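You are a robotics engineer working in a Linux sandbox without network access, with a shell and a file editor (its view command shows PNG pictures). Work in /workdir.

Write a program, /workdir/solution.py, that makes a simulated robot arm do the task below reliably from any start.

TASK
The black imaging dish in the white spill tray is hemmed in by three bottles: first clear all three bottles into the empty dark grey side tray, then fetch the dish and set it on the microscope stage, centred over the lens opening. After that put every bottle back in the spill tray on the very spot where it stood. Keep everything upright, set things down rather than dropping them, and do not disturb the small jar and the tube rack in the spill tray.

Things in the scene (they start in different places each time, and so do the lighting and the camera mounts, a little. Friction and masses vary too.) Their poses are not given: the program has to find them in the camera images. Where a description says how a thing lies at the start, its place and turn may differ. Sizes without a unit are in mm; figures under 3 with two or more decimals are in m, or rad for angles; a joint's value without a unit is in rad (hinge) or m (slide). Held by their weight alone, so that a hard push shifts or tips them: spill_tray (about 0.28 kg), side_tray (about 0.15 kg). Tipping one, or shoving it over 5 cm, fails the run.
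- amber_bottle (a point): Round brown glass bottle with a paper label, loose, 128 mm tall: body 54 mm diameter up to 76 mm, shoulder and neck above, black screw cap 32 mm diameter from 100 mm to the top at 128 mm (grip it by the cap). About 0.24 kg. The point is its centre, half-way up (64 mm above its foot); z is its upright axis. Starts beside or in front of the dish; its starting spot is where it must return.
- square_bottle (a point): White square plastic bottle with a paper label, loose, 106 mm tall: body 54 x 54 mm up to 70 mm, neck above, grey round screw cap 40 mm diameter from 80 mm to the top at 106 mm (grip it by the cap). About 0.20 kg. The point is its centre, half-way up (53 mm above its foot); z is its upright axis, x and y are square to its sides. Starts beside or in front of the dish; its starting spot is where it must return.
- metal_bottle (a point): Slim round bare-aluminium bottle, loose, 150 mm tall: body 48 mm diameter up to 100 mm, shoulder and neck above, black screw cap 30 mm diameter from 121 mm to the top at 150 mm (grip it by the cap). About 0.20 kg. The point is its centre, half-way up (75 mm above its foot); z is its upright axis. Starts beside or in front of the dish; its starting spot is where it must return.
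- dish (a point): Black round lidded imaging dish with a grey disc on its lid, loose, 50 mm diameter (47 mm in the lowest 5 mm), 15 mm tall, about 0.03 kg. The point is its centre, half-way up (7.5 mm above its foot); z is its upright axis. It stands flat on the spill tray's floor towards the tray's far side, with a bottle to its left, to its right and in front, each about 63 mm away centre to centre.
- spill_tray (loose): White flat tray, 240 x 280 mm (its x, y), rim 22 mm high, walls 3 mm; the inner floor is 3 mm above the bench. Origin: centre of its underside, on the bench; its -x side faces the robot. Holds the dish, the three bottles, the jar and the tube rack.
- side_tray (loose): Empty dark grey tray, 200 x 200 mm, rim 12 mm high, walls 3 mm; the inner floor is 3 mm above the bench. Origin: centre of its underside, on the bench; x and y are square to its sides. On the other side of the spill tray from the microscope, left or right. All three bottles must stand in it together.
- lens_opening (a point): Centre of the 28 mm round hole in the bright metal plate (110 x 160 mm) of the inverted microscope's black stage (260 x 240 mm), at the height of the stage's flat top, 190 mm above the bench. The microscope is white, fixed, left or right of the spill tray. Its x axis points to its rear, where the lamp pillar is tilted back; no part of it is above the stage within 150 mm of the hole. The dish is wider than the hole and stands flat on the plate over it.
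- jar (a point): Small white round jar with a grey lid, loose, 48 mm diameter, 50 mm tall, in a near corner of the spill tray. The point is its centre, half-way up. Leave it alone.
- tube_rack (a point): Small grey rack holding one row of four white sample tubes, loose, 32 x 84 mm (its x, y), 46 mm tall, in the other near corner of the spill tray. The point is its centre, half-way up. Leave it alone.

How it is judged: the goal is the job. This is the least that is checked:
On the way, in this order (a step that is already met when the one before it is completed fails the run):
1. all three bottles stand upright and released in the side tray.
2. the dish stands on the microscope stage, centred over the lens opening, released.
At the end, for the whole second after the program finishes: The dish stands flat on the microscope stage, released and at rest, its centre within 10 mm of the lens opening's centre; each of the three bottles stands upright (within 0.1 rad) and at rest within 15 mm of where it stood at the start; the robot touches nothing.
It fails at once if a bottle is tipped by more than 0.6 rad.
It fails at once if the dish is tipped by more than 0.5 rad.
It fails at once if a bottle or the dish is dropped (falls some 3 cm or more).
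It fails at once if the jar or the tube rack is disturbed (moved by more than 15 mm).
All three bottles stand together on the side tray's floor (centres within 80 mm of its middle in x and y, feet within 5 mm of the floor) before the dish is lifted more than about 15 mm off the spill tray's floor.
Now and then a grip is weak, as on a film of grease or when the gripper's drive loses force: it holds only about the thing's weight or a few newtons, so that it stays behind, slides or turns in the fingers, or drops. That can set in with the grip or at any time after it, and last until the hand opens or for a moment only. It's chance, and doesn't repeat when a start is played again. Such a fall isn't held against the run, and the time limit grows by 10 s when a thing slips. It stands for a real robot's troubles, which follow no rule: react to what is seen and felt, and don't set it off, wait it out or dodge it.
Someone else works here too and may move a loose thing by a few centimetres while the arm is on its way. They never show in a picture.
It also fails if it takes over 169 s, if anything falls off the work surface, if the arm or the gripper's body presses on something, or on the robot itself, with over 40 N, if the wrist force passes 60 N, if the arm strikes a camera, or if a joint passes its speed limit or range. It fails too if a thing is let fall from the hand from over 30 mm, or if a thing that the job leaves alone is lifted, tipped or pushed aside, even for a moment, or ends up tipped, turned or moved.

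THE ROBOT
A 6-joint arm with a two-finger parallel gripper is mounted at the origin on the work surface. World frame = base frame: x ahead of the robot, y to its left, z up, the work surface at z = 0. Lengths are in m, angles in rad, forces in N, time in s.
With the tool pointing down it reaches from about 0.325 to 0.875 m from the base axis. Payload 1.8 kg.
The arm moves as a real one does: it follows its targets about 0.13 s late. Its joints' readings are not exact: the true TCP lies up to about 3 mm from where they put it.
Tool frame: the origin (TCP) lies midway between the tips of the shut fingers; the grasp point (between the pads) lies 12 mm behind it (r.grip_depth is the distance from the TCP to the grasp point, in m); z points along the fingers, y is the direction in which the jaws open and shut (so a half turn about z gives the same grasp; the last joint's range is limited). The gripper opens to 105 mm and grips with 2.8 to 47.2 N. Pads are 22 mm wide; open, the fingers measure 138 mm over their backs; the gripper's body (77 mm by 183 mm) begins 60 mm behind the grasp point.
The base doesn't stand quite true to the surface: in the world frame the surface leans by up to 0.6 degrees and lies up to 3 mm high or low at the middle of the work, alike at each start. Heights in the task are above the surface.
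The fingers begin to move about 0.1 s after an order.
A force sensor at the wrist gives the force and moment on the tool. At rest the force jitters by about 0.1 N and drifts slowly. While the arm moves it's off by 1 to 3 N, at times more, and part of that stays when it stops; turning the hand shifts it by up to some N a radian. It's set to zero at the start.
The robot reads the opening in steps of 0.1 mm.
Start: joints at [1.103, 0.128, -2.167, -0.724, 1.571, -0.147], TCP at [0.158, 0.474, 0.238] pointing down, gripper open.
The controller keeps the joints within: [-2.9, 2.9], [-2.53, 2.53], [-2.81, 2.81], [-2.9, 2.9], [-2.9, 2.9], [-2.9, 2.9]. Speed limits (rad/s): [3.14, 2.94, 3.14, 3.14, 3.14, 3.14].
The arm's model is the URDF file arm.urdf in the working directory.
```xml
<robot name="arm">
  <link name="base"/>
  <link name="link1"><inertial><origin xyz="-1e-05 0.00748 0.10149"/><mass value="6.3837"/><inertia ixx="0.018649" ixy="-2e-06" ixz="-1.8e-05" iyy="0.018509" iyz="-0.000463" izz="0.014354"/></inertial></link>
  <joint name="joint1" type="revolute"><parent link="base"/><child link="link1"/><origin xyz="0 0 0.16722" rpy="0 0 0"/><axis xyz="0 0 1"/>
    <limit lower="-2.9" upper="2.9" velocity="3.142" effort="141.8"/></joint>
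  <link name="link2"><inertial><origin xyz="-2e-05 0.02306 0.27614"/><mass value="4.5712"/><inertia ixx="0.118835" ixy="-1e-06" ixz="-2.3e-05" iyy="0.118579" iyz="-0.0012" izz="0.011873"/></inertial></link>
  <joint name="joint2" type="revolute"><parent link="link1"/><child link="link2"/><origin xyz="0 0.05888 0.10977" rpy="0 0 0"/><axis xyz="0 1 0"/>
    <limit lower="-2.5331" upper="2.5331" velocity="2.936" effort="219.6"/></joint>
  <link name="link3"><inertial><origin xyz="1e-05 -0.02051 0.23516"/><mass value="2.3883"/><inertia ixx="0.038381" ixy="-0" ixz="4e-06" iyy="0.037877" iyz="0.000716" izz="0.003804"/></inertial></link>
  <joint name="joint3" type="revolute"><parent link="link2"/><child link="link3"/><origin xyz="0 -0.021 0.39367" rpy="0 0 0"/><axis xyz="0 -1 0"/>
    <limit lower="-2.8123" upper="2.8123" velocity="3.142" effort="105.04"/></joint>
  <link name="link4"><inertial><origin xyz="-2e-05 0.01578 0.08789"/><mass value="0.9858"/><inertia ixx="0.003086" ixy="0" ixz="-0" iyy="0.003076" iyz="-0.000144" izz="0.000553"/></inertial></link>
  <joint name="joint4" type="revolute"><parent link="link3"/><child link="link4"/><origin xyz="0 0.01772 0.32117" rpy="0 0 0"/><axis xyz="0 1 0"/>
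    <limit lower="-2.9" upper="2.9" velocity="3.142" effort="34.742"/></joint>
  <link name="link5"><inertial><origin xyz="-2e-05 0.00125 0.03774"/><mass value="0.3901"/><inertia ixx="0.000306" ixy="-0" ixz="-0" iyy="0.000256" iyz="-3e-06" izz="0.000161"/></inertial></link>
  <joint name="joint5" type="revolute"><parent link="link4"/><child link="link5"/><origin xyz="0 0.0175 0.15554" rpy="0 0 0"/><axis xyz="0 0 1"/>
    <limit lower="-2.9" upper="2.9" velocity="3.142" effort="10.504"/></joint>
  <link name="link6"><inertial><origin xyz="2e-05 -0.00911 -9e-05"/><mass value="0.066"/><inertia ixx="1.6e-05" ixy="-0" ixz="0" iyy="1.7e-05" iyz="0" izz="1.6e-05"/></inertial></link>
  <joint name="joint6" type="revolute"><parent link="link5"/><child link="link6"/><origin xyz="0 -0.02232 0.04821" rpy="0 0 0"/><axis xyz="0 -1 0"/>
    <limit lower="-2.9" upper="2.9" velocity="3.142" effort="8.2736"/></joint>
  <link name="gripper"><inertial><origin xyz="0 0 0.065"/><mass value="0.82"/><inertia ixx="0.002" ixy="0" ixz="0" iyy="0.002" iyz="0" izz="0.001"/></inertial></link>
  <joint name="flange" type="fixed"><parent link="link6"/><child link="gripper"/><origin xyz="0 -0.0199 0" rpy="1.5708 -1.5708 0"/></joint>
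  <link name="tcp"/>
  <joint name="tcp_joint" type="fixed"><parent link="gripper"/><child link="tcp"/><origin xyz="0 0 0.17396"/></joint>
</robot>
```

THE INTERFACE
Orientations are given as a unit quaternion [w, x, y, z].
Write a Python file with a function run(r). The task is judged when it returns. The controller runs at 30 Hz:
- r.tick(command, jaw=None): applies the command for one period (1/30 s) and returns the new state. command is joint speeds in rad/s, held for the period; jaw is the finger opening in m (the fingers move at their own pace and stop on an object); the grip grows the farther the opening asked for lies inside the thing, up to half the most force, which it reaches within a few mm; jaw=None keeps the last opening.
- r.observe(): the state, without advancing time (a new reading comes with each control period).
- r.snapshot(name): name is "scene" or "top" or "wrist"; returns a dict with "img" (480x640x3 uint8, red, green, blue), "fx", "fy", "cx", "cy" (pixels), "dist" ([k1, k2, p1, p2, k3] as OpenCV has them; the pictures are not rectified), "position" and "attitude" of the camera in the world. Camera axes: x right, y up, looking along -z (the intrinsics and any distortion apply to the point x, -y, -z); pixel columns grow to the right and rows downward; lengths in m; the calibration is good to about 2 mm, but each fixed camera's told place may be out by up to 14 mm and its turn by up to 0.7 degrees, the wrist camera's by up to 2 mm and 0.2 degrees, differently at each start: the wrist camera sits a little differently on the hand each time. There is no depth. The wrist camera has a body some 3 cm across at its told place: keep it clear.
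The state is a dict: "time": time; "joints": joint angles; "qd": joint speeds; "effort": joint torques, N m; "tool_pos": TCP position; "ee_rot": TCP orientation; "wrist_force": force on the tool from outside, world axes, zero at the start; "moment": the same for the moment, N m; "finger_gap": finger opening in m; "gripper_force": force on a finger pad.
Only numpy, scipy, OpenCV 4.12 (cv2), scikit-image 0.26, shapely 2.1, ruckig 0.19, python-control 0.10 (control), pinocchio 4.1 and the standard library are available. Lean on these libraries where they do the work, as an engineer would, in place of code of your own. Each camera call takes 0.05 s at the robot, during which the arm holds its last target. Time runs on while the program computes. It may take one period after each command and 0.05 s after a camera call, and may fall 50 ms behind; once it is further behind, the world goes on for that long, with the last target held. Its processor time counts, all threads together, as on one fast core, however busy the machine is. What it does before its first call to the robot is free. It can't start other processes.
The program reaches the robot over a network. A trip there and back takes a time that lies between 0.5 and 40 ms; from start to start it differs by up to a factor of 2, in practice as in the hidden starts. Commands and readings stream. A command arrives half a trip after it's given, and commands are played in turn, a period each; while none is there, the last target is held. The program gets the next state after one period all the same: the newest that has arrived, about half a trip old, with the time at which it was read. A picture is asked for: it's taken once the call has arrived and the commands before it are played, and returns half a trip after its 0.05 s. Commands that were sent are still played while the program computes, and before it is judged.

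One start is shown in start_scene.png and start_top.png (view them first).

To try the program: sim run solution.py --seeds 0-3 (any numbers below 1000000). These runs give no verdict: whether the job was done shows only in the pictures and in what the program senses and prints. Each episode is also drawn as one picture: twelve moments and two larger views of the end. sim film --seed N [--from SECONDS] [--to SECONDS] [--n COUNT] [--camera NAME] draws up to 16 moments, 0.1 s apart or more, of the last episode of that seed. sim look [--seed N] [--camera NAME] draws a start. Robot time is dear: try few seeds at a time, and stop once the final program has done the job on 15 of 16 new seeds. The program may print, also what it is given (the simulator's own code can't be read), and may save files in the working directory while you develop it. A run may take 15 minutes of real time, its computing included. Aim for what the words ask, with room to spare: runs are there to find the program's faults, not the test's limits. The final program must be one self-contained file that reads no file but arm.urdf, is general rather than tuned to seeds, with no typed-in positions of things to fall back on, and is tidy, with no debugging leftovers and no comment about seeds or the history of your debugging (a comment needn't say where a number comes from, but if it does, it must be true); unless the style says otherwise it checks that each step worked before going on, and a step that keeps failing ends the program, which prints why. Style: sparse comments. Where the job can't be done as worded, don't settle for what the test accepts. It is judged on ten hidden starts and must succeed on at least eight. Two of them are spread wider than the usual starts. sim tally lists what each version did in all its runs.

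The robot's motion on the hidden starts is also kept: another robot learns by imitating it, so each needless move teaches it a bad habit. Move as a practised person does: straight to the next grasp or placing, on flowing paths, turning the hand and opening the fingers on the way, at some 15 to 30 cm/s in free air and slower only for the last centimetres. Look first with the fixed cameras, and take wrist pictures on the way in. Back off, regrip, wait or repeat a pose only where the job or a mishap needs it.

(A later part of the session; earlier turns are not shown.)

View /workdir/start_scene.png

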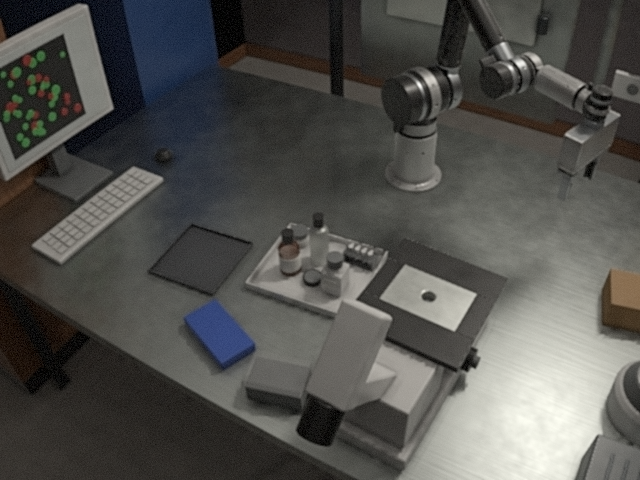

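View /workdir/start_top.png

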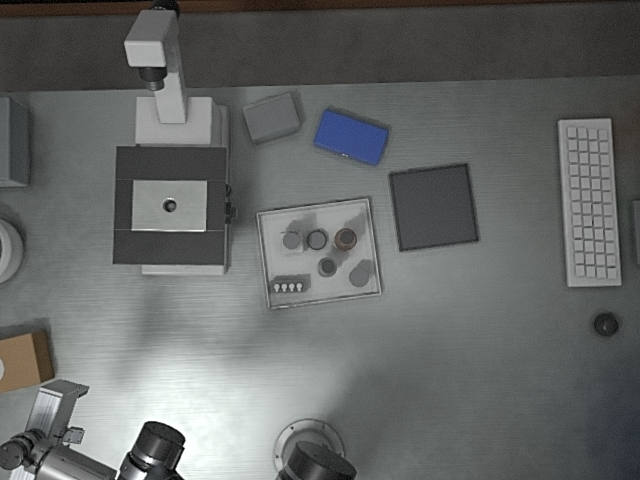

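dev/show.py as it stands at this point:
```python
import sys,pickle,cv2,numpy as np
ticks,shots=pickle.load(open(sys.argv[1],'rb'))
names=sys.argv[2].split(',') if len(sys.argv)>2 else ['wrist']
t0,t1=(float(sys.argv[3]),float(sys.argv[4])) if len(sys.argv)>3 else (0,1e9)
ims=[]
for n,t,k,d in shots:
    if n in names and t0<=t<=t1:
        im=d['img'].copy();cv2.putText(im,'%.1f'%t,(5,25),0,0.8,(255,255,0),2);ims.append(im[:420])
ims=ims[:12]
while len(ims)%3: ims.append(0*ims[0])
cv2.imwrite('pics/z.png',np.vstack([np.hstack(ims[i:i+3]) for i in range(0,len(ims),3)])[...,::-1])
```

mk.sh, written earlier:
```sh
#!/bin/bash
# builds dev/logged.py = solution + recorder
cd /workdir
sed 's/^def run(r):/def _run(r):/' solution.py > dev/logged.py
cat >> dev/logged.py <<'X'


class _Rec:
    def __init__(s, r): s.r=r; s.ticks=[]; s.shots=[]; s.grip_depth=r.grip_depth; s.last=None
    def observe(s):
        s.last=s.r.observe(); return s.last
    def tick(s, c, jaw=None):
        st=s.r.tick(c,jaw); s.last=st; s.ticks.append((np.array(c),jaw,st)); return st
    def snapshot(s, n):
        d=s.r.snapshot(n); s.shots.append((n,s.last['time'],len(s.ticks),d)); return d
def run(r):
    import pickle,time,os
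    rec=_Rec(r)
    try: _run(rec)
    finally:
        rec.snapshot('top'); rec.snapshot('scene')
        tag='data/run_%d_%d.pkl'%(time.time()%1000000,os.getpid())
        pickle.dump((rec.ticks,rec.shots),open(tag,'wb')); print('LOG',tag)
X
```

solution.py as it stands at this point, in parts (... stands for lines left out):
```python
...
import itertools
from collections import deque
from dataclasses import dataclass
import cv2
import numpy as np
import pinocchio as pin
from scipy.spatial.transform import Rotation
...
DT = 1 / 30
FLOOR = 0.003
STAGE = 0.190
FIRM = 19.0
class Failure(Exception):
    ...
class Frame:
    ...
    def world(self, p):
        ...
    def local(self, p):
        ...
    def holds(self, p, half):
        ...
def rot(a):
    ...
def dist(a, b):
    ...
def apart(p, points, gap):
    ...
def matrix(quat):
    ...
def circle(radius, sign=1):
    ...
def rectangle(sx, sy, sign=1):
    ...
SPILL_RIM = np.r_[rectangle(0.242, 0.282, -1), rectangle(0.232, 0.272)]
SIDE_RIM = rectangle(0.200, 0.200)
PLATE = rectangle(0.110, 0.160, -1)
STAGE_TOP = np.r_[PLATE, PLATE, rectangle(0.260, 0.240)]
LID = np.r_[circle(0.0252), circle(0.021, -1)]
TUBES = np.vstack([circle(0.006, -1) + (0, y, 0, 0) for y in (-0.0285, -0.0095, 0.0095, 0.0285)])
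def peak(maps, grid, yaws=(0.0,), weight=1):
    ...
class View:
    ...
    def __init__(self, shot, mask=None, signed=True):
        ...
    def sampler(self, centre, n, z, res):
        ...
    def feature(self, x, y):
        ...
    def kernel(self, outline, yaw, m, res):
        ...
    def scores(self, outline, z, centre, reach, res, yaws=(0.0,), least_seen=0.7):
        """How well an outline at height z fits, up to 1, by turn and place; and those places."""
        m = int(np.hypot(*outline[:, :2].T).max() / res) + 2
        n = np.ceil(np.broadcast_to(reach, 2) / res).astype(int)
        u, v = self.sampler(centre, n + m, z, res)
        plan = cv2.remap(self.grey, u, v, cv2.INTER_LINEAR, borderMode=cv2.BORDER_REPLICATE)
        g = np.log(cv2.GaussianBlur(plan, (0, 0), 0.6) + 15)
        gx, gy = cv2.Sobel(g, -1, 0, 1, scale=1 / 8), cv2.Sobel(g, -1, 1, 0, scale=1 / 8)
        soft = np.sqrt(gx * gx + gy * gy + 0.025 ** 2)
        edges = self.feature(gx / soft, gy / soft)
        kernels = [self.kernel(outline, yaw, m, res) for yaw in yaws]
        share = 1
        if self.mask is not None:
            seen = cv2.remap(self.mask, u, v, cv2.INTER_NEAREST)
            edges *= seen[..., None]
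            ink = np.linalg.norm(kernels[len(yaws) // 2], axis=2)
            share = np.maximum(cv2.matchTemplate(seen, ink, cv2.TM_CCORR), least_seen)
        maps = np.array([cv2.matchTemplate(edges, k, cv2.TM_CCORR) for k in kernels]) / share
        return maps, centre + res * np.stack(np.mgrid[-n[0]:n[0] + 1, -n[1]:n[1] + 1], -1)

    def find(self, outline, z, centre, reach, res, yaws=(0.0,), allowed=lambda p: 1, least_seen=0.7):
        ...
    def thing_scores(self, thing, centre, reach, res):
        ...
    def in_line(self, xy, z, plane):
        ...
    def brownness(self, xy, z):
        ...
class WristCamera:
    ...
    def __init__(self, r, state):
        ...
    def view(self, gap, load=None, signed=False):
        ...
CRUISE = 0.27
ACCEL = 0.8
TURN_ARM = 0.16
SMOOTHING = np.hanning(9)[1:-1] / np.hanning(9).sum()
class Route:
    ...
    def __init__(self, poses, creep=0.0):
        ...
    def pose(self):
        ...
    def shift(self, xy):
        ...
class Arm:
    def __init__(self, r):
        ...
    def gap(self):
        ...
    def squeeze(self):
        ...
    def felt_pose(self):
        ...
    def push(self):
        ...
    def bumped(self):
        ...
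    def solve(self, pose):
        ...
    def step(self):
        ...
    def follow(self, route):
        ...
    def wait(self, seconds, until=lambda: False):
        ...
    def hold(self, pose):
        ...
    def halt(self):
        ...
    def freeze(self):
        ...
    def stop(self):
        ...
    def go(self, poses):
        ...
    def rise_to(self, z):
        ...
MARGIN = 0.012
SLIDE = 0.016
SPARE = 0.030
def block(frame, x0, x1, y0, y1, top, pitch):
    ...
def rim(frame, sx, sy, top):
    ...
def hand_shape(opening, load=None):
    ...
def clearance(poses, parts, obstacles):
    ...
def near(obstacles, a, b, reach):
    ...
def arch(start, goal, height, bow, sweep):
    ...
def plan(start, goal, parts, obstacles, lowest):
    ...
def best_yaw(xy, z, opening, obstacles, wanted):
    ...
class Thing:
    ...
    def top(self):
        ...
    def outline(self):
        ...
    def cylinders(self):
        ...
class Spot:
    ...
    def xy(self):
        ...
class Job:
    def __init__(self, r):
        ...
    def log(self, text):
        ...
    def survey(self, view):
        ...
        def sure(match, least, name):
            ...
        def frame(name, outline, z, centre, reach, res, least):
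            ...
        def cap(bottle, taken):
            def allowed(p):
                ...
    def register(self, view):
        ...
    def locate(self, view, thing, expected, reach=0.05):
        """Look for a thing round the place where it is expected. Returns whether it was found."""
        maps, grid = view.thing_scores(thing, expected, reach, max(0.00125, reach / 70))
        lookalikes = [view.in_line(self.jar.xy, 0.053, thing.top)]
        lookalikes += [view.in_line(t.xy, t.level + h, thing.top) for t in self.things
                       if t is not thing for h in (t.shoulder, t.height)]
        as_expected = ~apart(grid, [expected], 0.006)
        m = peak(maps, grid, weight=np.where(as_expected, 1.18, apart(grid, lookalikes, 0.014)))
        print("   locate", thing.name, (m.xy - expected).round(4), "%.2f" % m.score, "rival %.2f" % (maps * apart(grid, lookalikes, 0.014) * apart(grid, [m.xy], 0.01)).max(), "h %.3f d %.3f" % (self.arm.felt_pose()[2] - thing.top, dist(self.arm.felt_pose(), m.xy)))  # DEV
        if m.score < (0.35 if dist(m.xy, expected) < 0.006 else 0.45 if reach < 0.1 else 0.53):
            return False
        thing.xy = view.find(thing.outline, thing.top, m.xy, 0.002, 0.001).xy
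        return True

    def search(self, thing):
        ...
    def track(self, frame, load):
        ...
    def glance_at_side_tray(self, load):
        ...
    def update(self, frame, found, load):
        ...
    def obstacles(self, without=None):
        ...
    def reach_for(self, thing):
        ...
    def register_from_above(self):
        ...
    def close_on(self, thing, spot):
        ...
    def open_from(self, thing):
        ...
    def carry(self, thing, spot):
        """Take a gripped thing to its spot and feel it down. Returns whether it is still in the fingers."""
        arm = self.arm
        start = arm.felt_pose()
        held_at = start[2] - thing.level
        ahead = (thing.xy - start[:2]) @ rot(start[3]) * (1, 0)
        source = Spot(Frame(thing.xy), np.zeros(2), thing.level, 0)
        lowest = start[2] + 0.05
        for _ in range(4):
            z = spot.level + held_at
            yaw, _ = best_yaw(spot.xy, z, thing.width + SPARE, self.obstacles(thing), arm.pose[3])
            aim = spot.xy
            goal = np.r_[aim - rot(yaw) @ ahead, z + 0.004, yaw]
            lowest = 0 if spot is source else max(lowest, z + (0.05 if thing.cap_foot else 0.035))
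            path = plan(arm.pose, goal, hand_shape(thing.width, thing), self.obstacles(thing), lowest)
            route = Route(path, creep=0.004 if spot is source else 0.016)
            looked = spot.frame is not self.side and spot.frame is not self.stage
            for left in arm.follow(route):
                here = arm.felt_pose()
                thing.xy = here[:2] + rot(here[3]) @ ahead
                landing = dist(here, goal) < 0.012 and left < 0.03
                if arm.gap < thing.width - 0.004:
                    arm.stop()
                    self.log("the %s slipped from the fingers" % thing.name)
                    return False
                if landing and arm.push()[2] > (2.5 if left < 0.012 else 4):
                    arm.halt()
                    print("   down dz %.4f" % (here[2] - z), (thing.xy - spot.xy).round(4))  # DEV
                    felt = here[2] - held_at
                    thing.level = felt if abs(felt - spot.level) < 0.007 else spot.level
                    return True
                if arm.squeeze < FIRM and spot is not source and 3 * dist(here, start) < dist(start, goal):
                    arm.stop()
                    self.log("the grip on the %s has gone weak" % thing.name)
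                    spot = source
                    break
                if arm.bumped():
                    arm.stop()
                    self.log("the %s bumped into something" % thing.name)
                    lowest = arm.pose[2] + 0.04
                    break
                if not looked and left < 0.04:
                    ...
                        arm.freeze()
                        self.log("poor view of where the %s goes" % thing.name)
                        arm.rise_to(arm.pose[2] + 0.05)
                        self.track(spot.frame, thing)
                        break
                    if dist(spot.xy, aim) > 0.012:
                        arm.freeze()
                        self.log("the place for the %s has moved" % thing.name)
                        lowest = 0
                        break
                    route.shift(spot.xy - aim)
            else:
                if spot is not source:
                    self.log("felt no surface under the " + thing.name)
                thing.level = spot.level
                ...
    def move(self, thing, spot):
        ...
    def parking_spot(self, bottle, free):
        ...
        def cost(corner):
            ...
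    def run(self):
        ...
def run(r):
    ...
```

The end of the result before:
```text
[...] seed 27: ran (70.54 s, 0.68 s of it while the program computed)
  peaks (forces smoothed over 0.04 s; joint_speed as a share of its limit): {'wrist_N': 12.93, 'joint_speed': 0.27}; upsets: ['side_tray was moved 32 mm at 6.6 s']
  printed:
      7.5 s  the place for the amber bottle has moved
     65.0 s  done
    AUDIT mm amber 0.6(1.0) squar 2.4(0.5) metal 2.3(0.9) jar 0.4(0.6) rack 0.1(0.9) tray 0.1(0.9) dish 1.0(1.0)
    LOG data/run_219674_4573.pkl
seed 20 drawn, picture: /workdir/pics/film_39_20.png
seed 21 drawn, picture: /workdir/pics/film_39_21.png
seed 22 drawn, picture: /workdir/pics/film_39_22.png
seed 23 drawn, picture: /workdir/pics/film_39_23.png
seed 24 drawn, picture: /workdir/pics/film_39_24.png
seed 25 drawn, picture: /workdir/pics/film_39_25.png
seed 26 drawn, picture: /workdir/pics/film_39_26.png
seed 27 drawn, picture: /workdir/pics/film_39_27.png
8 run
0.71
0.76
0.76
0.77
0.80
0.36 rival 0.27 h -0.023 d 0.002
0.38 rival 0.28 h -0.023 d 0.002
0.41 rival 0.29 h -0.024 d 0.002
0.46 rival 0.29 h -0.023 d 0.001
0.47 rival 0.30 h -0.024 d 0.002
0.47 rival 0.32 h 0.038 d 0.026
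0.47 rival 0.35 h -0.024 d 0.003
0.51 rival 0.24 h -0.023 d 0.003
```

```bash
cd /workdir; cat > dev/noise.py <<'E'
import sys,pickle,glob,numpy as np
for f in sorted(glob.glob('data/run_*.pkl')):
    ticks,shots=pickle.load(open(f,'rb'));g=lambda k:np.array([s[k] for _,_,s in ticks]);F=g('wrist_force');G=g('gripper_force');P=g('tool_pos');T=g('time')
    push=np.array([F[i]-np.median(F[max(i-11,0):max(i-4,1)],0) for i in range(len(F))])
    rel=[i for i in range(1,len(G)) if G[i-1]>1>=G[i]];grip=[i for i in range(1,len(G)) if G[i-1]<=1<G[i]]
    free=np.ones(len(F),bool);a=b=0
    for i in rel+grip: free[i-9:i+16]=False
    for i in rel:
        h=P[i-60:i-9,2]-P[i-6,2];p=push[i-60:i-9,2];a=max(a,p[h<.02].max(initial=0));b=max(b,p[h<.048].max(initial=0))
    dt=np.diff(T);print(f[-16:],'free %.1f'%np.linalg.norm(push[free],axis=1).max(),'slow up %.1f'%a,'landing up %.1f'%b,'squeeze min %.1f'%min(G[i+2:j-2].min() for i,j in zip(grip,rel)),'stall max %.2f'%dt.max(), 'snap %.3f'%np.median(dt[dt>.05]))
E
python dev/noise.py; python dev/bench2.py 2>&1 | head -12 | cut -c1-200; grep -B60 "0.36 rival" o.txt | grep -E "^seed|0.36 rival"|cut -c1-100;  grep -E "^seed.*ran|0\.(3.|41) rival" o.txt | cut -c1-90
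```

```text
218870_16220.pkl free 4.5 slow up 0.6 landing up 1.4 squeeze min 23.5 stall max 0.12 snap 0.117
218880_16222.pkl free 7.3 slow up 1.4 landing up 1.4 squeeze min 23.4 stall max 0.13 snap 0.125
218895_16224.pkl free 8.5 slow up 1.0 landing up 1.2 squeeze min 23.3 stall max 0.13 snap 0.125
219559_31530.pkl free 4.0 slow up 1.0 landing up 1.4 squeeze min 23.4 stall max 0.13 snap 0.125
219566_31524.pkl free 4.2 slow up 0.8 landing up 1.3 squeeze min 23.5 stall max 0.12 snap 0.117
219568_31525.pkl free 4.3 slow up 1.5 landing up 1.8 squeeze min 23.5 stall max 0.12 snap 0.108
219572_31528.pkl free 8.6 slow up 0.8 landing up 1.6 squeeze min 23.3 stall max 0.12 snap 0.117
_219642_3843.pkl free 4.2 slow up 1.4 landing up 1.4 squeeze min 23.5 stall max 0.12 snap 0.117
_219650_4191.pkl free 5.4 slow up 0.9 landing up 2.1 squeeze min 23.5 stall max 0.12 snap 0.108
_219674_4292.pkl free 4.0 slow up 1.0 landing up 1.8 squeeze min 23.4 stall max 0.12 snap 0.117
_219674_4573.pkl free 5.1 slow up 0.9 landing up 1.3 squeeze min 23.5 stall max 0.12 snap 0.117
data/run_218870_16220.pkl 23.8 square True 0.51 0.49 [11. -2.]
data/run_219572_31528.pkl 9.8 amber True 0.39 0.33 [25. -8.]
data/run_219572_31528.pkl 27.6 metal True 0.41 0.33 [20.  1.]
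base  | n66 true min 0.44 med 0.67 rival max 0.49 ratio max 0.77 p90 0.67 med 0.53 | n66 true min 0.35 med 0.68 rival max 0.49 ratio max 0.95 p90 0.70 med 0.51
soft.015   | n66 true min 0.49 med 0.69 rival max 0.53 ratio max 0.88 p90 0.70 med 0.55 | n66 true min 0.41 med 0.71 rival max 0.55 ratio max 1.01 p90 0.71 med 0.54
soft.01    | n66 true min 0.51 med 0.71 rival max 0.55 ratio max 0.93 p90 0.73 med 0.57 | n66 true min 0.43 med 0.72 rival max 0.59 ratio max 1.04 p90 0.74 med 0.56
Traceback (most recent call last):
  File "/workdir/dev/bench2.py", line 61, in <module>
    }.items(): print('%-9s'%name,test(C,e))
                                 ~~~~^^^^^
  File "/workdir/dev/bench2.py", line 38, in test
    S=load(edits);j=S.Job(R(C[0][7]));out=[]
seed 21: ran (64.63 s, 0.76 s of it while the program computed)
       locate square bottle [ 0.0001 -0.0024] 0.36 rival 0.27 h -0.023 d 0.002
seed 20: ran (63.23 s, 0.88 s of it while the program computed)
seed 21: ran (64.63 s, 0.76 s of it while the program computed)
       locate square bottle [ 0.0001 -0.0024] 0.36 rival 0.27 h -0.023 d 0.002
seed 22: ran (57.81 s, 0.8 s of it while the program computed)
seed 23: ran (68.54 s, 0.72 s of it while the program computed)
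       locate amber bottle [-0.0004 -0.0018] 0.41 rival 0.29 h -0.024 d 0.002
       locate square bottle [-0.0011 -0.0014] 0.38 rival 0.28 h -0.023 d 0.002
seed 24: ran (59.01 s, 0.74 s of it while the program computed)
seed 25: ran (58.27 s, 0.82 s of it while the program computed)
seed 26: ran (62.48 s, 0.8 s of it while the program computed)
seed 27: ran (70.54 s, 0.68 s of it while the program computed)
```

```bash
cd /workdir; python dev/plot.py data/run_219572_31528.pkl 6.8 8.3 1 | cut -c1-90; python dev/plot.py data/run_219572_31528.pkl 0 20; python dev/show.py data/run_219572_31528.pkl wrist 1 30
```

View /workdir/pics/z.png

```text
6.800 [ 0.6188 -0.3505  0.158 ] [ 0.6202 -0.3104  0.163 ] [-1.5 -4.2 -2. ] 0.0314 23.6
6.833 [ 0.6184 -0.3595  0.158 ] [ 0.6197 -0.3195  0.163 ] [-2.3 -3.9 -2.2] 0.0314 23.6
6.867 [ 0.618  -0.3685  0.158 ] [ 0.6193 -0.3284  0.163 ] [-2.4 -3.  -3.3] 0.0314 23.6
6.900 [ 0.6176 -0.3774  0.158 ] [ 0.6189 -0.3375  0.1631] [-1.5 -3.7 -2.5] 0.0314 23.6
6.933 [ 0.6173 -0.3862  0.158 ] [ 0.6185 -0.3464  0.1631] [-1.5 -4.1 -2.5] 0.0314 23.6
6.967 [ 0.6169 -0.3947  0.158 ] [ 0.6181 -0.3554  0.1631] [-2.  -3.8 -2.9] 0.0314 23.6
7.000 [ 0.6165 -0.4028  0.158 ] [ 0.6177 -0.3644  0.1631] [-2.4 -3.6 -2.2] 0.0314 23.6
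7.033 [ 0.6162 -0.4103  0.158 ] [ 0.6173 -0.3733  0.1631] [-1.7 -3.8 -3.6] 0.0314 23.6
7.067 [ 0.6159 -0.4172  0.1578] [ 0.6169 -0.3821  0.1632] [-1.8 -3.6 -3. ] 0.0314 23.6
7.100 [ 0.6156 -0.4235  0.1575] [ 0.6164 -0.3907  0.1631] [-1.8 -4.5 -2.5] 0.0314 23.6
7.133 [ 0.6154 -0.4293  0.1571] [ 0.616  -0.3989  0.163 ] [-1.5 -4.4 -2.7] 0.0314 23.6
7.167 [ 0.6151 -0.4345  0.1564] [ 0.6156 -0.4067  0.1628] [-2.  -4.1 -2.1] 0.0314 23.6
7.200 [ 0.6149 -0.4393  0.1555] [ 0.6152 -0.4139  0.1626] [-2.5 -4.2 -3.5] 0.0314 23.5
7.233 [ 0.6147 -0.4436  0.1543] [ 0.6148 -0.4207  0.1622] [-1.9 -4.4 -2.7] 0.0314 23.5
7.342 [ 0.6148 -0.4436  0.1543] [ 0.6138 -0.4384  0.1601] [-2.3 -5.9 -2.5] 0.0314 23.5
7.375 [ 0.6148 -0.4436  0.1545] [ 0.6135 -0.4416  0.159 ] [-2.2 -5.1 -2.7] 0.0314 23.5
7.408 [ 0.6149 -0.4436  0.1549] [ 0.6133 -0.4435  0.1578] [-2.  -4.6 -3.4] 0.0314 23.5
7.442 [ 0.6153 -0.4436  0.1557] [ 0.6132 -0.4442  0.1568] [-2.7 -4.5 -3.7] 0.0314 23.5
7.475 [ 0.6163 -0.4437  0.1565] [ 0.6133 -0.4443  0.1562] [-1.9 -3.8 -3.7] 0.0314 23.6
7.508 [ 0.618  -0.4439  0.1572] [ 0.6134 -0.4444  0.1562] [-2.  -3.6 -3.3] 0.0314 23.6
7.542 [ 0.6206 -0.4442  0.1575] [ 0.6137 -0.4447  0.1566] [-2.2 -3.2 -3.9] 0.0314 23.6
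7.575 [ 0.6238 -0.4445  0.1573] [ 0.6142 -0.4451  0.1576] [-2.3 -3.9 -3.7] 0.0314 23.6
7.608 [ 0.6275 -0.4449  0.1566] [ 0.615  -0.4458  0.1588] [-1.8 -3.  -3. ] 0.0314 23.6
7.642 [ 0.6312 -0.4452  0.1555] [ 0.6163 -0.447   0.1602] [-1.6 -3.6 -2.8] 0.0314 23.6
7.758 [ 0.6346 -0.4456  0.1539] [ 0.6246 -0.4511  0.1618] [-1.7 -4.1 -2. ] 0.0314 23.6
7.792 [ 0.6375 -0.4459  0.1519] [ 0.6266 -0.451   0.1602] [-1.2 -4.4 -2.4] 0.0314 23.5
7.825 [ 0.6398 -0.4461  0.1497] [ 0.6279 -0.4504  0.1582] [-2.4 -4.2 -3.3] 0.0314 23.6
7.858 [ 0.6415 -0.4463  0.1473] [ 0.6295 -0.4498  0.1564] [-3.6 -3.5 -3.7] 0.0314 23.6
7.892 [ 0.6426 -0.4464  0.1448] [ 0.6317 -0.4494  0.1552] [-3.6 -4.2 -3.2] 0.0314 23.6
7.925 [ 0.6433 -0.4465  0.1424] [ 0.6345 -0.4492  0.1541] [-2.5 -3.9 -2. ] 0.0314 23.6
7.958 [ 0.6438 -0.4466  0.1401] [ 0.6372 -0.449   0.1525] [-1.8 -3.8 -2.5] 0.0314 23.6
7.992 [ 0.644  -0.4466  0.1379] [ 0.6393 -0.4487  0.1501] [-1.2 -3.7 -1.7] 0.0314 23.6
8.025 [ 0.6441 -0.4467  0.1359] [ 0.6408 -0.448   0.147 ] [-1.4 -3.8 -3.1] 0.0314 23.6
8.058 [ 0.6441 -0.4467  0.1341] [ 0.6415 -0.4472  0.1433] [-0.6 -4.1 -3.3] 0.0314 23.6
8.092 [ 0.6441 -0.4467  0.1324] [ 0.6416 -0.4463  0.1396] [-1.6 -3.6 -4.5] 0.0314 23.6
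8.125 [ 0.6441 -0.4467  0.1309] [ 0.6418 -0.4458  0.1364] [-2.7 -3.5 -4. ] 0.0314 23.6
8.158 [ 0.6441 -0.4467  0.1294] [ 0.6423 -0.4458  0.1344] [-2.2 -3.7 -3.5] 0.0314 23.6
8.192 [ 0.6441 -0.4467  0.128 ] [ 0.643  -0.4461  0.1331] [-2.5 -3.6 -3.2] 0.0314 23.6
8.225 [ 0.6441 -0.4467  0.1267] [ 0.6436 -0.4465  0.1322] [-1.8 -3.  -3.3] 0.0314 23.6
8.258 [ 0.6441 -0.4467  0.1255] [ 0.6441 -0.4469  0.1316] [-2.1 -3.6 -2.7] 0.0314 23.6
8.292 [ 0.6441 -0.4467  0.1243] [ 0.6445 -0.4473  0.1311] [-2.2 -3.9 -2.7] 0.0314 23.6
```

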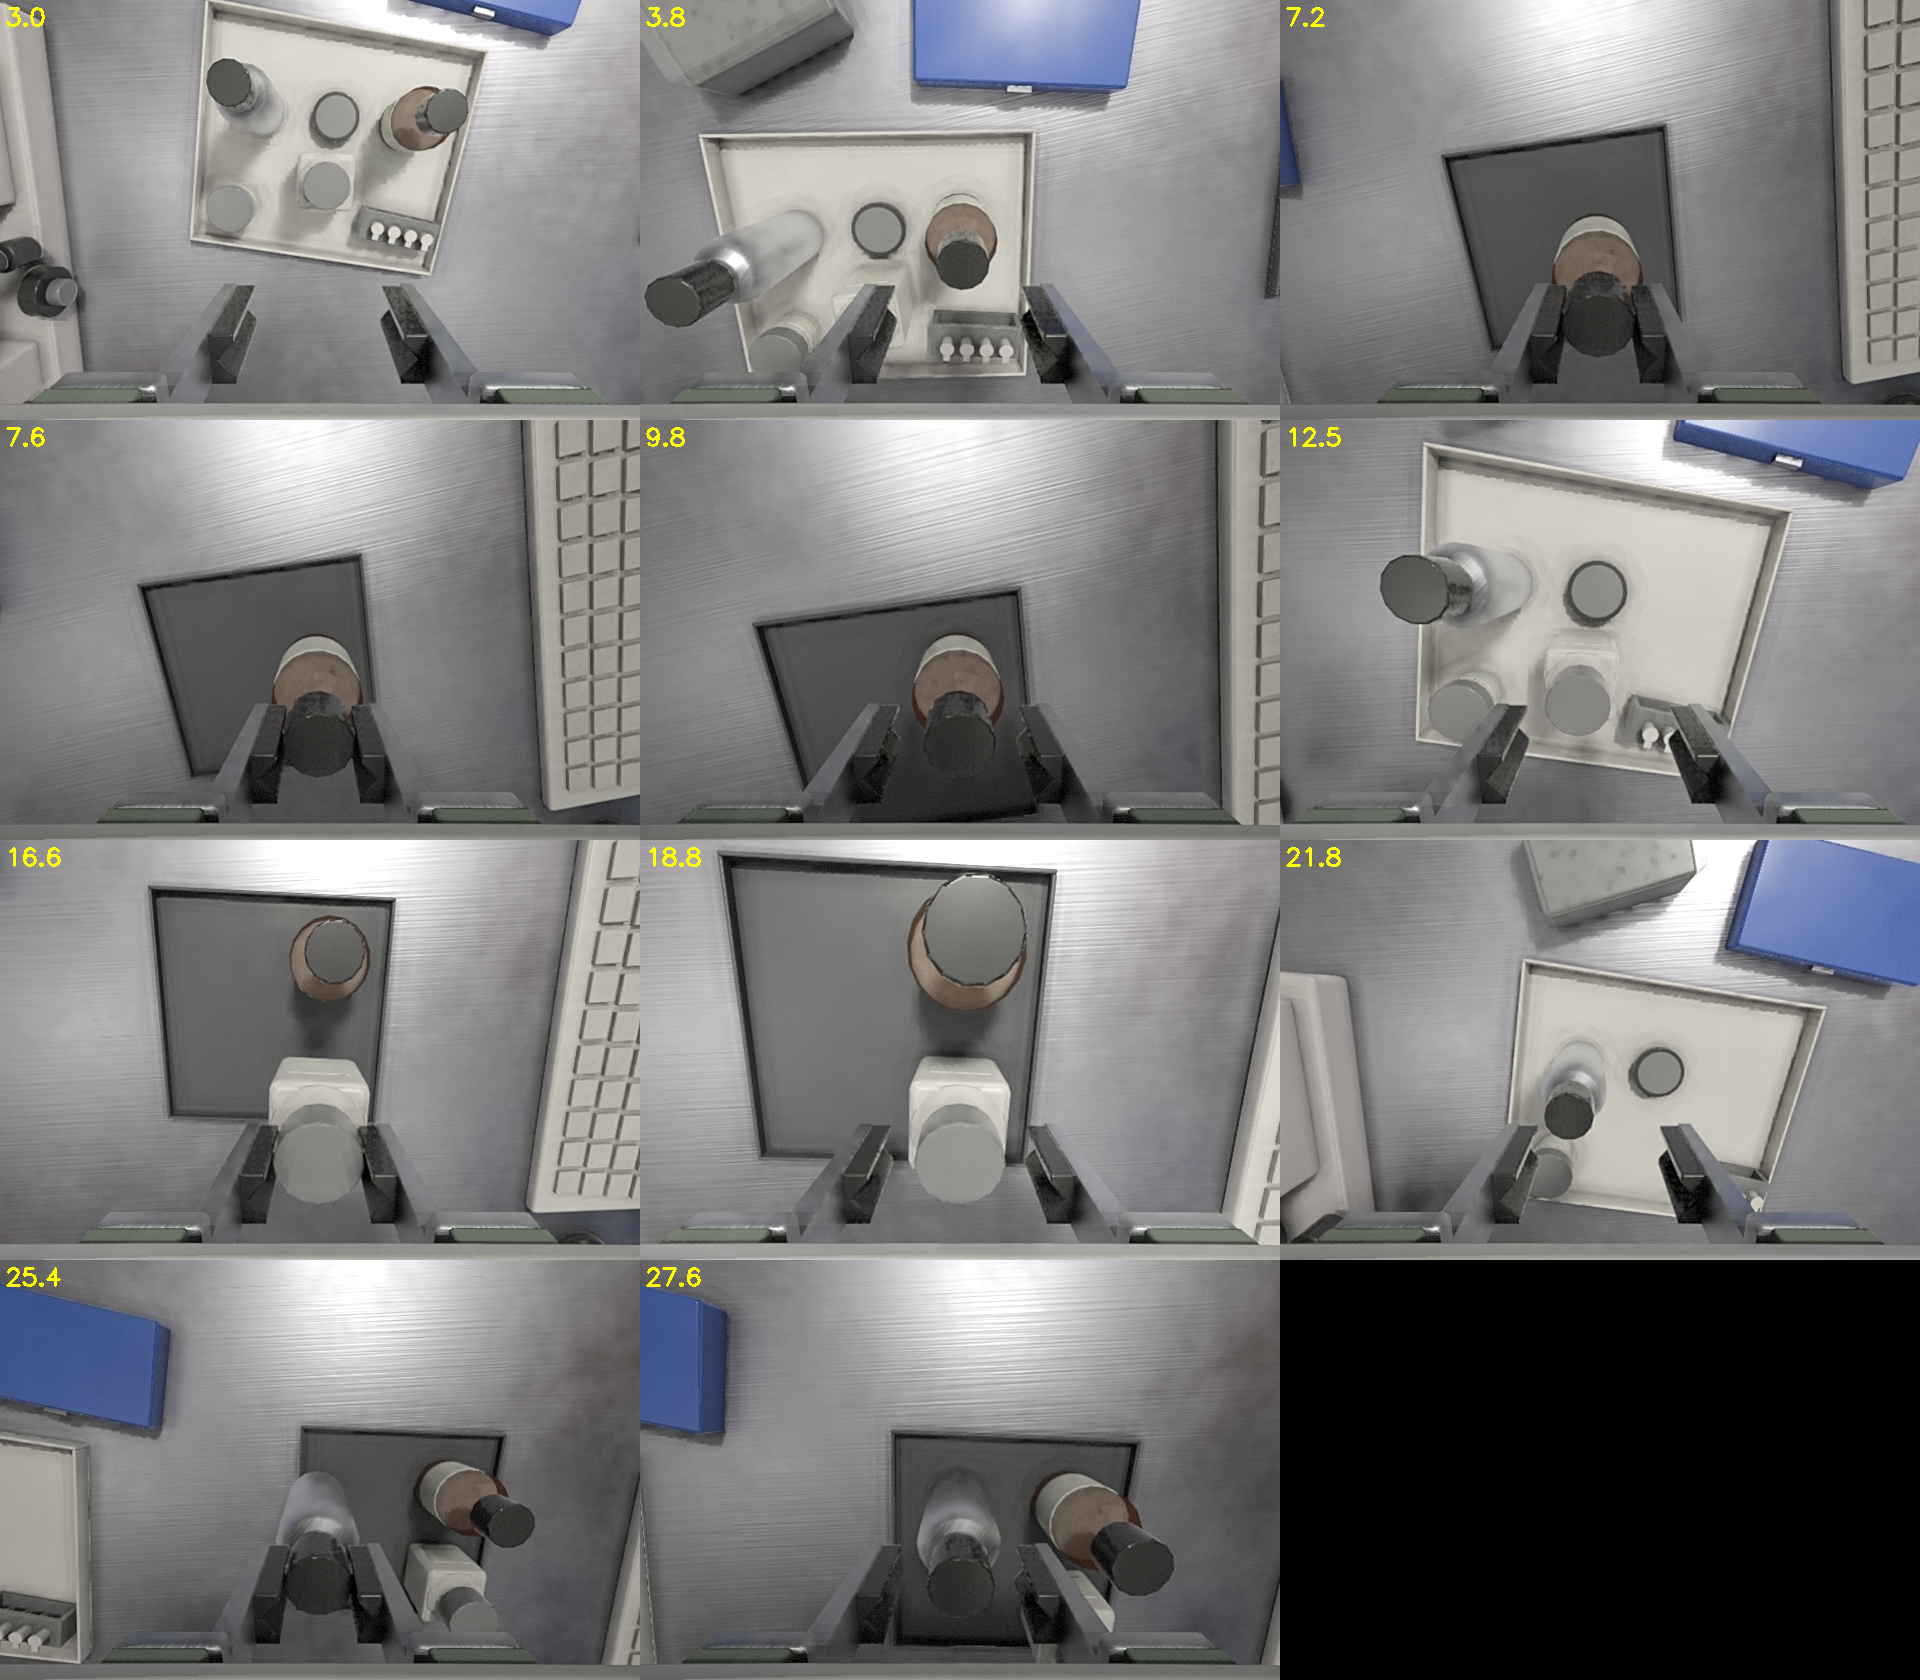

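```bash
cd /workdir; cat >> dev/noise.py <<'E'
    n=np.linalg.norm(push,axis=1)*free
    for i in np.where(n>5)[0]: print('     t %.2f'%T[i],push[i].round(1),'since grip/release %.2f'%min(T[i]-T[j] for j in rel+grip if j<=i),'held' if G[i]>1 else '',P[i].round(3))
E
python dev/noise.py | grep -B1 " t "
```

```text
218880_16222.pkl free 7.3 slow up 1.4 landing up 1.4 squeeze min 23.4 stall max 0.13 snap 0.125
     t 14.06 [-2.6 -0.6 -6.6] since grip/release 0.53 held [ 0.59  -0.105  0.095]
     t 14.09 [-1.9 -0.9 -7. ] since grip/release 0.57 held [ 0.589 -0.105  0.1  ]
     t 14.12 [-2.1 -0.4 -6.6] since grip/release 0.60 held [ 0.588 -0.105  0.105]
     t 14.16 [-1.9 -0.3 -6.2] since grip/release 0.63 held [ 0.587 -0.105  0.111]
218895_16224.pkl free 8.5 slow up 1.0 landing up 1.2 squeeze min 23.3 stall max 0.13 snap 0.125
     t 5.63 [-1.9  0.1 -8.1] since grip/release 0.53 held [ 0.548 -0.059  0.094]
     t 5.67 [-1.2 -0.4 -8.4] since grip/release 0.57 held [ 0.547 -0.059  0.099]
     t 5.70 [-1.  -0.  -7.1] since grip/release 0.60 held [ 0.546 -0.059  0.104]
     t 5.73 [-1.1 -0.7 -6.9] since grip/release 0.63 held [ 0.546 -0.059  0.109]
     t 58.94 [-1.3  0.5 -7.6] since grip/release 0.53 held [ 0.468 -0.513  0.096]
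     t 58.98 [-1.1  0.6 -7.8] since grip/release 0.57 held [ 0.468 -0.512  0.102]
     t 59.01 [-0.6 -0.4 -7.1] since grip/release 0.60 held [ 0.468 -0.513  0.108]
--
219572_31528.pkl free 8.6 slow up 0.8 landing up 1.6 squeeze min 23.3 stall max 0.12 snap 0.117
     t 49.63 [-0.6 -0.5 -5.6] since grip/release 0.53 held [ 0.553 -0.438  0.098]
     t 49.67 [-0.4  0.9 -5.1] since grip/release 0.57 held [ 0.553 -0.438  0.104]
     t 49.70 [-1.3  1.  -4.8] since grip/release 0.60 held [ 0.552 -0.437  0.111]
     t 58.33 [ 0.7  0.9 -8.3] since grip/release 0.53 held [ 0.642 -0.448  0.116]
     t 58.36 [ 0.4  1.  -8.5] since grip/release 0.57 held [ 0.641 -0.448  0.121]
     t 58.39 [ 0.3  0.  -8.5] since grip/release 0.60 held [ 0.642 -0.448  0.128]
     t 58.42 [-0.4 -0.5 -6.9] since grip/release 0.63 held [ 0.642 -0.448  0.134]
--
_219650_4191.pkl free 5.4 slow up 0.9 landing up 2.1 squeeze min 23.5 stall max 0.12 snap 0.108
     t 42.08 [-0.1  0.1 -5.4] since grip/release 0.53 held [ 0.412 -0.316  0.141]
--
_219674_4573.pkl free 5.1 slow up 0.9 landing up 1.3 squeeze min 23.5 stall max 0.12 snap 0.117
     t 50.80 [-0.1  0.5 -5.1] since grip/release 0.53 held [0.478 0.504 0.145]
```

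```bash
cd /workdir; python - <<'E'
s=open('solution.py').read()
def rep(a,b):
    global s
    assert s.count(a)>=1,a
    s=s.replace(a,b)
rep("0.025 ** 2","0.022 ** 2")
rep("(0.35 if dist(m.xy, expected)","(0.3 if dist(m.xy, expected)")
rep('''(2.5 if left < 0.012 else 4):
                    arm.halt()
''','''(3 if left < 0.012 else 4):
                    arm.halt()
                    if here[2] > z + 0.008:
                        arm.wait(0.1)
                        if arm.push()[2] < 1.5:
                            lowest = 0
                            break
''')
rep('''            lowest = 0 if spot is source else max(lowest, z + (0.05 if thing.cap_foot else 0.035))
''','')
rep('''        lowest = start[2] + 0.05
''','''        lowest = max(start[2] + 0.05, spot.level + held_at + (0.05 if thing.cap_foot else 0.035))
''')
rep('''                    spot = source
''','''                    spot, lowest = source, 0
''')
rep('''                        self.log("the place for the %s has moved" % thing.name)
                        lowest = 0
''','''                        self.log("the place for the %s has moved" % thing.name)
''')
open('solution.py','w').write(s)
s=open('dev/faults.txt').read()
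s=s.replace("        return _Rec.tick(s,c,j)\n","""        st=_Rec.tick(s,c,j)
        if f and s.t0 is not None:
            st=dict(st)
            if kind=='weak': st['gripper_force']=min(st['gripper_force'],10) if st['time']-s.t0>.2 else st['gripper_force']
            elif st['finger_gap']>s.g0-.002 and jaw<s.g0: st['gripper_force']=23.6;st['finger_gap']=s.g0
        return st
""").replace("if s.t0 is not None and st['time']-s.t0<dur: j=s.g0+(0.0012 if kind=='open' else -0.00005)","if kind=='open' and s.t0 is not None and st['time']-s.t0<dur: j=s.g0+0.0006")
open('dev/faults.txt','w').write(s)
E
dev/mk.sh; mkf(){ sed 's/rec=_Rec(r)/rec=_Faulty(r)/' dev/logged.py > $1; cat dev/faults.txt >> $1; echo "$2" >> $1; }
mkf dev/fa.py "_Faulty.PLAN={1:('open',0.0005,0.22),3:('open',0.0005,0.22),6:('weak',0,9),7:('open',0.08,0.2),9:('open',0.12,0.07),10:('weak',0.05,9)}"
sim run dev/fa.py --seeds 8-9 > o.txt; grep -vE "glance|register|track|grip 0" o.txt | cut -c1-170
```

```text
seed 8: ran (49.93 s, 0.79 s of it while the program computed)
  peaks (forces smoothed over 0.04 s; joint_speed as a share of its limit): {'wrist_N': 5.91, 'joint_speed': 0.32}; upsets: ['side_tray was moved 16 mm at 11.2 s']
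  printed:
       locate metal bottle [ 0.0002 -0.0021] 0.83 rival 0.55 h 0.033 d 0.012
       FAULT ('open', 0.0005, 0.22) at 5.6
      6.0 s  the grip on the metal bottle has gone weak
      6.0 s  the metal bottle slipped from the fingers
       locate metal bottle [0.0031 0.0166] 0.79 rival 0.38 h 0.082 d 0.017
       locate metal bottle [ 0.0002 -0.0001] 0.81 rival 0.38 h 0.041 d 0.004
     11.2 s  the place for the metal bottle has moved
       down dz -0.0021 [ 0.0006 -0.0007]
       locate metal bottle [-0.0004 -0.0008] 0.54 rival 0.40 h -0.024 d 0.001
     13.7 s  metal bottle placed, 2.1 mm off
       locate amber bottle [0.0001 0.0008] 0.76 rival 0.37 h 0.040 d 0.021
       FAULT ('open', 0.0005, 0.22) at 17.5
     17.9 s  the grip on the amber bottle has gone weak
     18.0 s  the amber bottle slipped from the fingers
       locate amber bottle [-0.0677 -0.0233] 0.37 rival 0.36 h 0.085 d 0.073
       locate amber bottle [-0.0231 -0.0107] 0.51 rival 0.48 h 0.155 d 0.027
       locate amber bottle [ 0.0295 -0.011 ] 0.48 rival 0.37 h 0.038 d 0.030
       locate amber bottle [-0.0268 -0.0101] 0.64 rival 0.54 h 0.225 d 0.030
       locate amber bottle [0.0382 0.0129] 0.46 rival 0.45 h 0.039 d 0.036
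     23.8 s  the amber bottle has been moved
       locate amber bottle [ 0.0195 -0.0021] 0.43 rival 0.41 h 0.033 d 0.017
     24.7 s  the amber bottle is not in sight
       locate amber bottle [0.0058 0.0032] 0.35 rival 0.37 h 0.074 d 0.007
       locate amber bottle [-0.0312 -0.0109] 0.54 rival 0.46 h 0.144 d 0.033
       locate amber bottle [ 0.0044 -0.0044] 0.38 rival 0.44 h 0.042 d 0.008
     28.8 s  the amber bottle is not in sight
       locate amber bottle [0.0307 0.0108] 0.44 rival 0.37 h 0.075 d 0.032
       locate amber bottle [-0.0029 -0.0052] 0.53 rival 0.48 h 0.145 d 0.006
       locate amber bottle [ 0.0056 -0.0014] 0.40 rival 0.42 h 0.042 d 0.002
     34.4 s  poor grip on the amber bottle
       locate amber bottle [ 0.0091 -0.0019] 0.38 rival 0.22 h -0.023 d 0.009
     34.8 s  the amber bottle did not stay where it was let go
       locate amber bottle [-0.0021 -0.0009] 0.41 rival 0.45 h 0.061 d 0.002
       locate amber bottle [0.0017 0.0013] 0.41 rival 0.43 h 0.043 d 0.004
     38.7 s  poor grip on the amber bottle
       locate amber bottle [0.0075 0.0002] 0.38 rival 0.24 h -0.023 d 0.007
     39.0 s  the amber bottle did not stay where it was let go
       locate amber bottle [-0.0035  0.0017] 0.40 rival 0.46 h 0.061 d 0.004
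       locate amber bottle [0.0009 0.001 ] 0.40 rival 0.44 h 0.043 d 0.005
     42.9 s  poor grip on the amber bottle
       locate amber bottle [ 0.0073 -0.0005] 0.37 rival 0.23 h -0.023 d 0.006
     43.3 s  the amber bottle did not stay where it was let go
       locate amber bottle [-0.0041  0.0027] 0.40 rival 0.44 h 0.061 d 0.006
    stopped: the amber bottle will not go to its place
    AUDIT mm amber 16.2(0.4) squar 2.5(0.7) metal 24.6(0.1) jar 10.8(0.6) rack 0.1(0.9) tray 0.5(0.9) dish 20.8(0.2)
    LOG data/run_219865_16001.pkl
seed 9: ran (48.54 s, 0.65 s of it while the program computed)
  peaks (forces smoothed over 0.04 s; joint_speed as a share of its limit): {'wrist_N': 8.68, 'joint_speed': 0.24}; upsets: ['side_tray was moved 22 mm at 12.1 s']
  printed:
       locate metal bottle [-0.     -0.0003] 0.66 rival 0.32 h 0.034 d 0.011
       FAULT ('open', 0.0005, 0.22) at 5.4
      5.9 s  the metal bottle slipped from the fingers
       locate metal bottle [-0.0082 -0.0102] 0.80 rival 0.37 h 0.118 d 0.070
       locate metal bottle [ 0.0025 -0.0013] 0.62 rival 0.35 h 0.043 d 0.003
       down dz 0.0030 [0.0006 0.0004]
       locate metal bottle [0.0011 0.0008] 0.64 rival 0.22 h -0.023 d 0.001
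     13.7 s  metal bottle placed, 2.2 mm off
       locate amber bottle [-0.0017 -0.0029] 0.66 rival 0.36 h 0.035 d 0.022
       FAULT ('open', 0.0005, 0.22) at 17.8
       down dz 0.0081 [0.0005 0.0006]
       locate amber bottle [ 0.005  -0.0063] 0.38 rival 0.24 h -0.016 d 0.007
     21.2 s  the amber bottle did not stay where it was let go
       locate amber bottle [-0.09    0.0062] 0.50 rival 0.44 h 0.061 d 0.091
       locate amber bottle [0.0111 0.0019] 0.60 rival 0.52 h 0.043 d 0.011
     23.9 s  the amber bottle has been moved
       locate amber bottle [0.0109 0.0002] 0.55 rival 0.46 h 0.038 d 0.004
     25.9 s  poor grip on the amber bottle
       locate amber bottle [-0.0059  0.0038] 0.48 rival 0.21 h -0.023 d 0.007
     26.2 s  the amber bottle did not stay where it was let go
       locate amber bottle [ 0.0423 -0.0385] 0.52 rival 0.52 h 0.061 d 0.050
       locate amber bottle [-0.0439  0.0377] 0.67 rival 0.43 h 0.041 d 0.053
     28.6 s  the amber bottle has been moved
       locate amber bottle [ 0.0002 -0.0018] 0.52 rival 0.60 h 0.046 d 0.047
     29.6 s  the amber bottle has been moved
       locate amber bottle [-0.0431  0.039 ] 0.63 rival 0.45 h 0.038 d 0.050
     30.7 s  the amber bottle has been moved
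       locate amber bottle [ 0.0015 -0.0009] 0.63 rival 0.46 h 0.075 d 0.056
       locate amber bottle [ 0.0049 -0.0014] 0.60 rival 0.55 h 0.049 d 0.005
     34.2 s  poor grip on the amber bottle
       locate amber bottle [-0.0049  0.0069] 0.51 rival 0.23 h -0.023 d 0.008
     34.4 s  the amber bottle did not stay where it was let go
       locate amber bottle [ 0.0039 -0.0068] 0.60 rival 0.56 h 0.061 d 0.001
       locate amber bottle [0.0009 0.0014] 0.58 rival 0.53 h 0.048 d 0.004
       FAULT ('weak', 0, 9) at 37.9
     38.0 s  poor grip on the amber bottle
       locate amber bottle [-0.0031  0.0056] 0.45 rival 0.24 h -0.023 d 0.008
     38.2 s  the amber bottle did not stay where it was let go
       locate amber bottle [-0.0001 -0.0002] 0.61 rival 0.51 h 0.061 d 0.001
       locate amber bottle [0.0001 0.001 ] 0.63 rival 0.53 h 0.048 d 0.005
     41.7 s  poor grip on the amber bottle
       locate amber bottle [-0.0056  0.0081] 0.41 rival 0.19 h -0.023 d 0.010
     41.9 s  the amber bottle did not stay where it was let go
       locate amber bottle [-0.0001 -0.    ] 0.62 rival 0.53 h 0.061 d 0.001
    stopped: the amber bottle will not go to its place
    AUDIT mm amber 25.3(0.2) squar 0.4(0.8) metal 28.5(0.2) jar 2.1(0.8) rack 0.0(0.9) tray 0.2(0.9) dish 5.0(0.2)
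    LOG data/run_219852_16000.pkl
seed 8 drawn, picture: /workdir/pics/film_41_8.png
seed 9 drawn, picture: /workdir/pics/film_41_9.png
2 run
```

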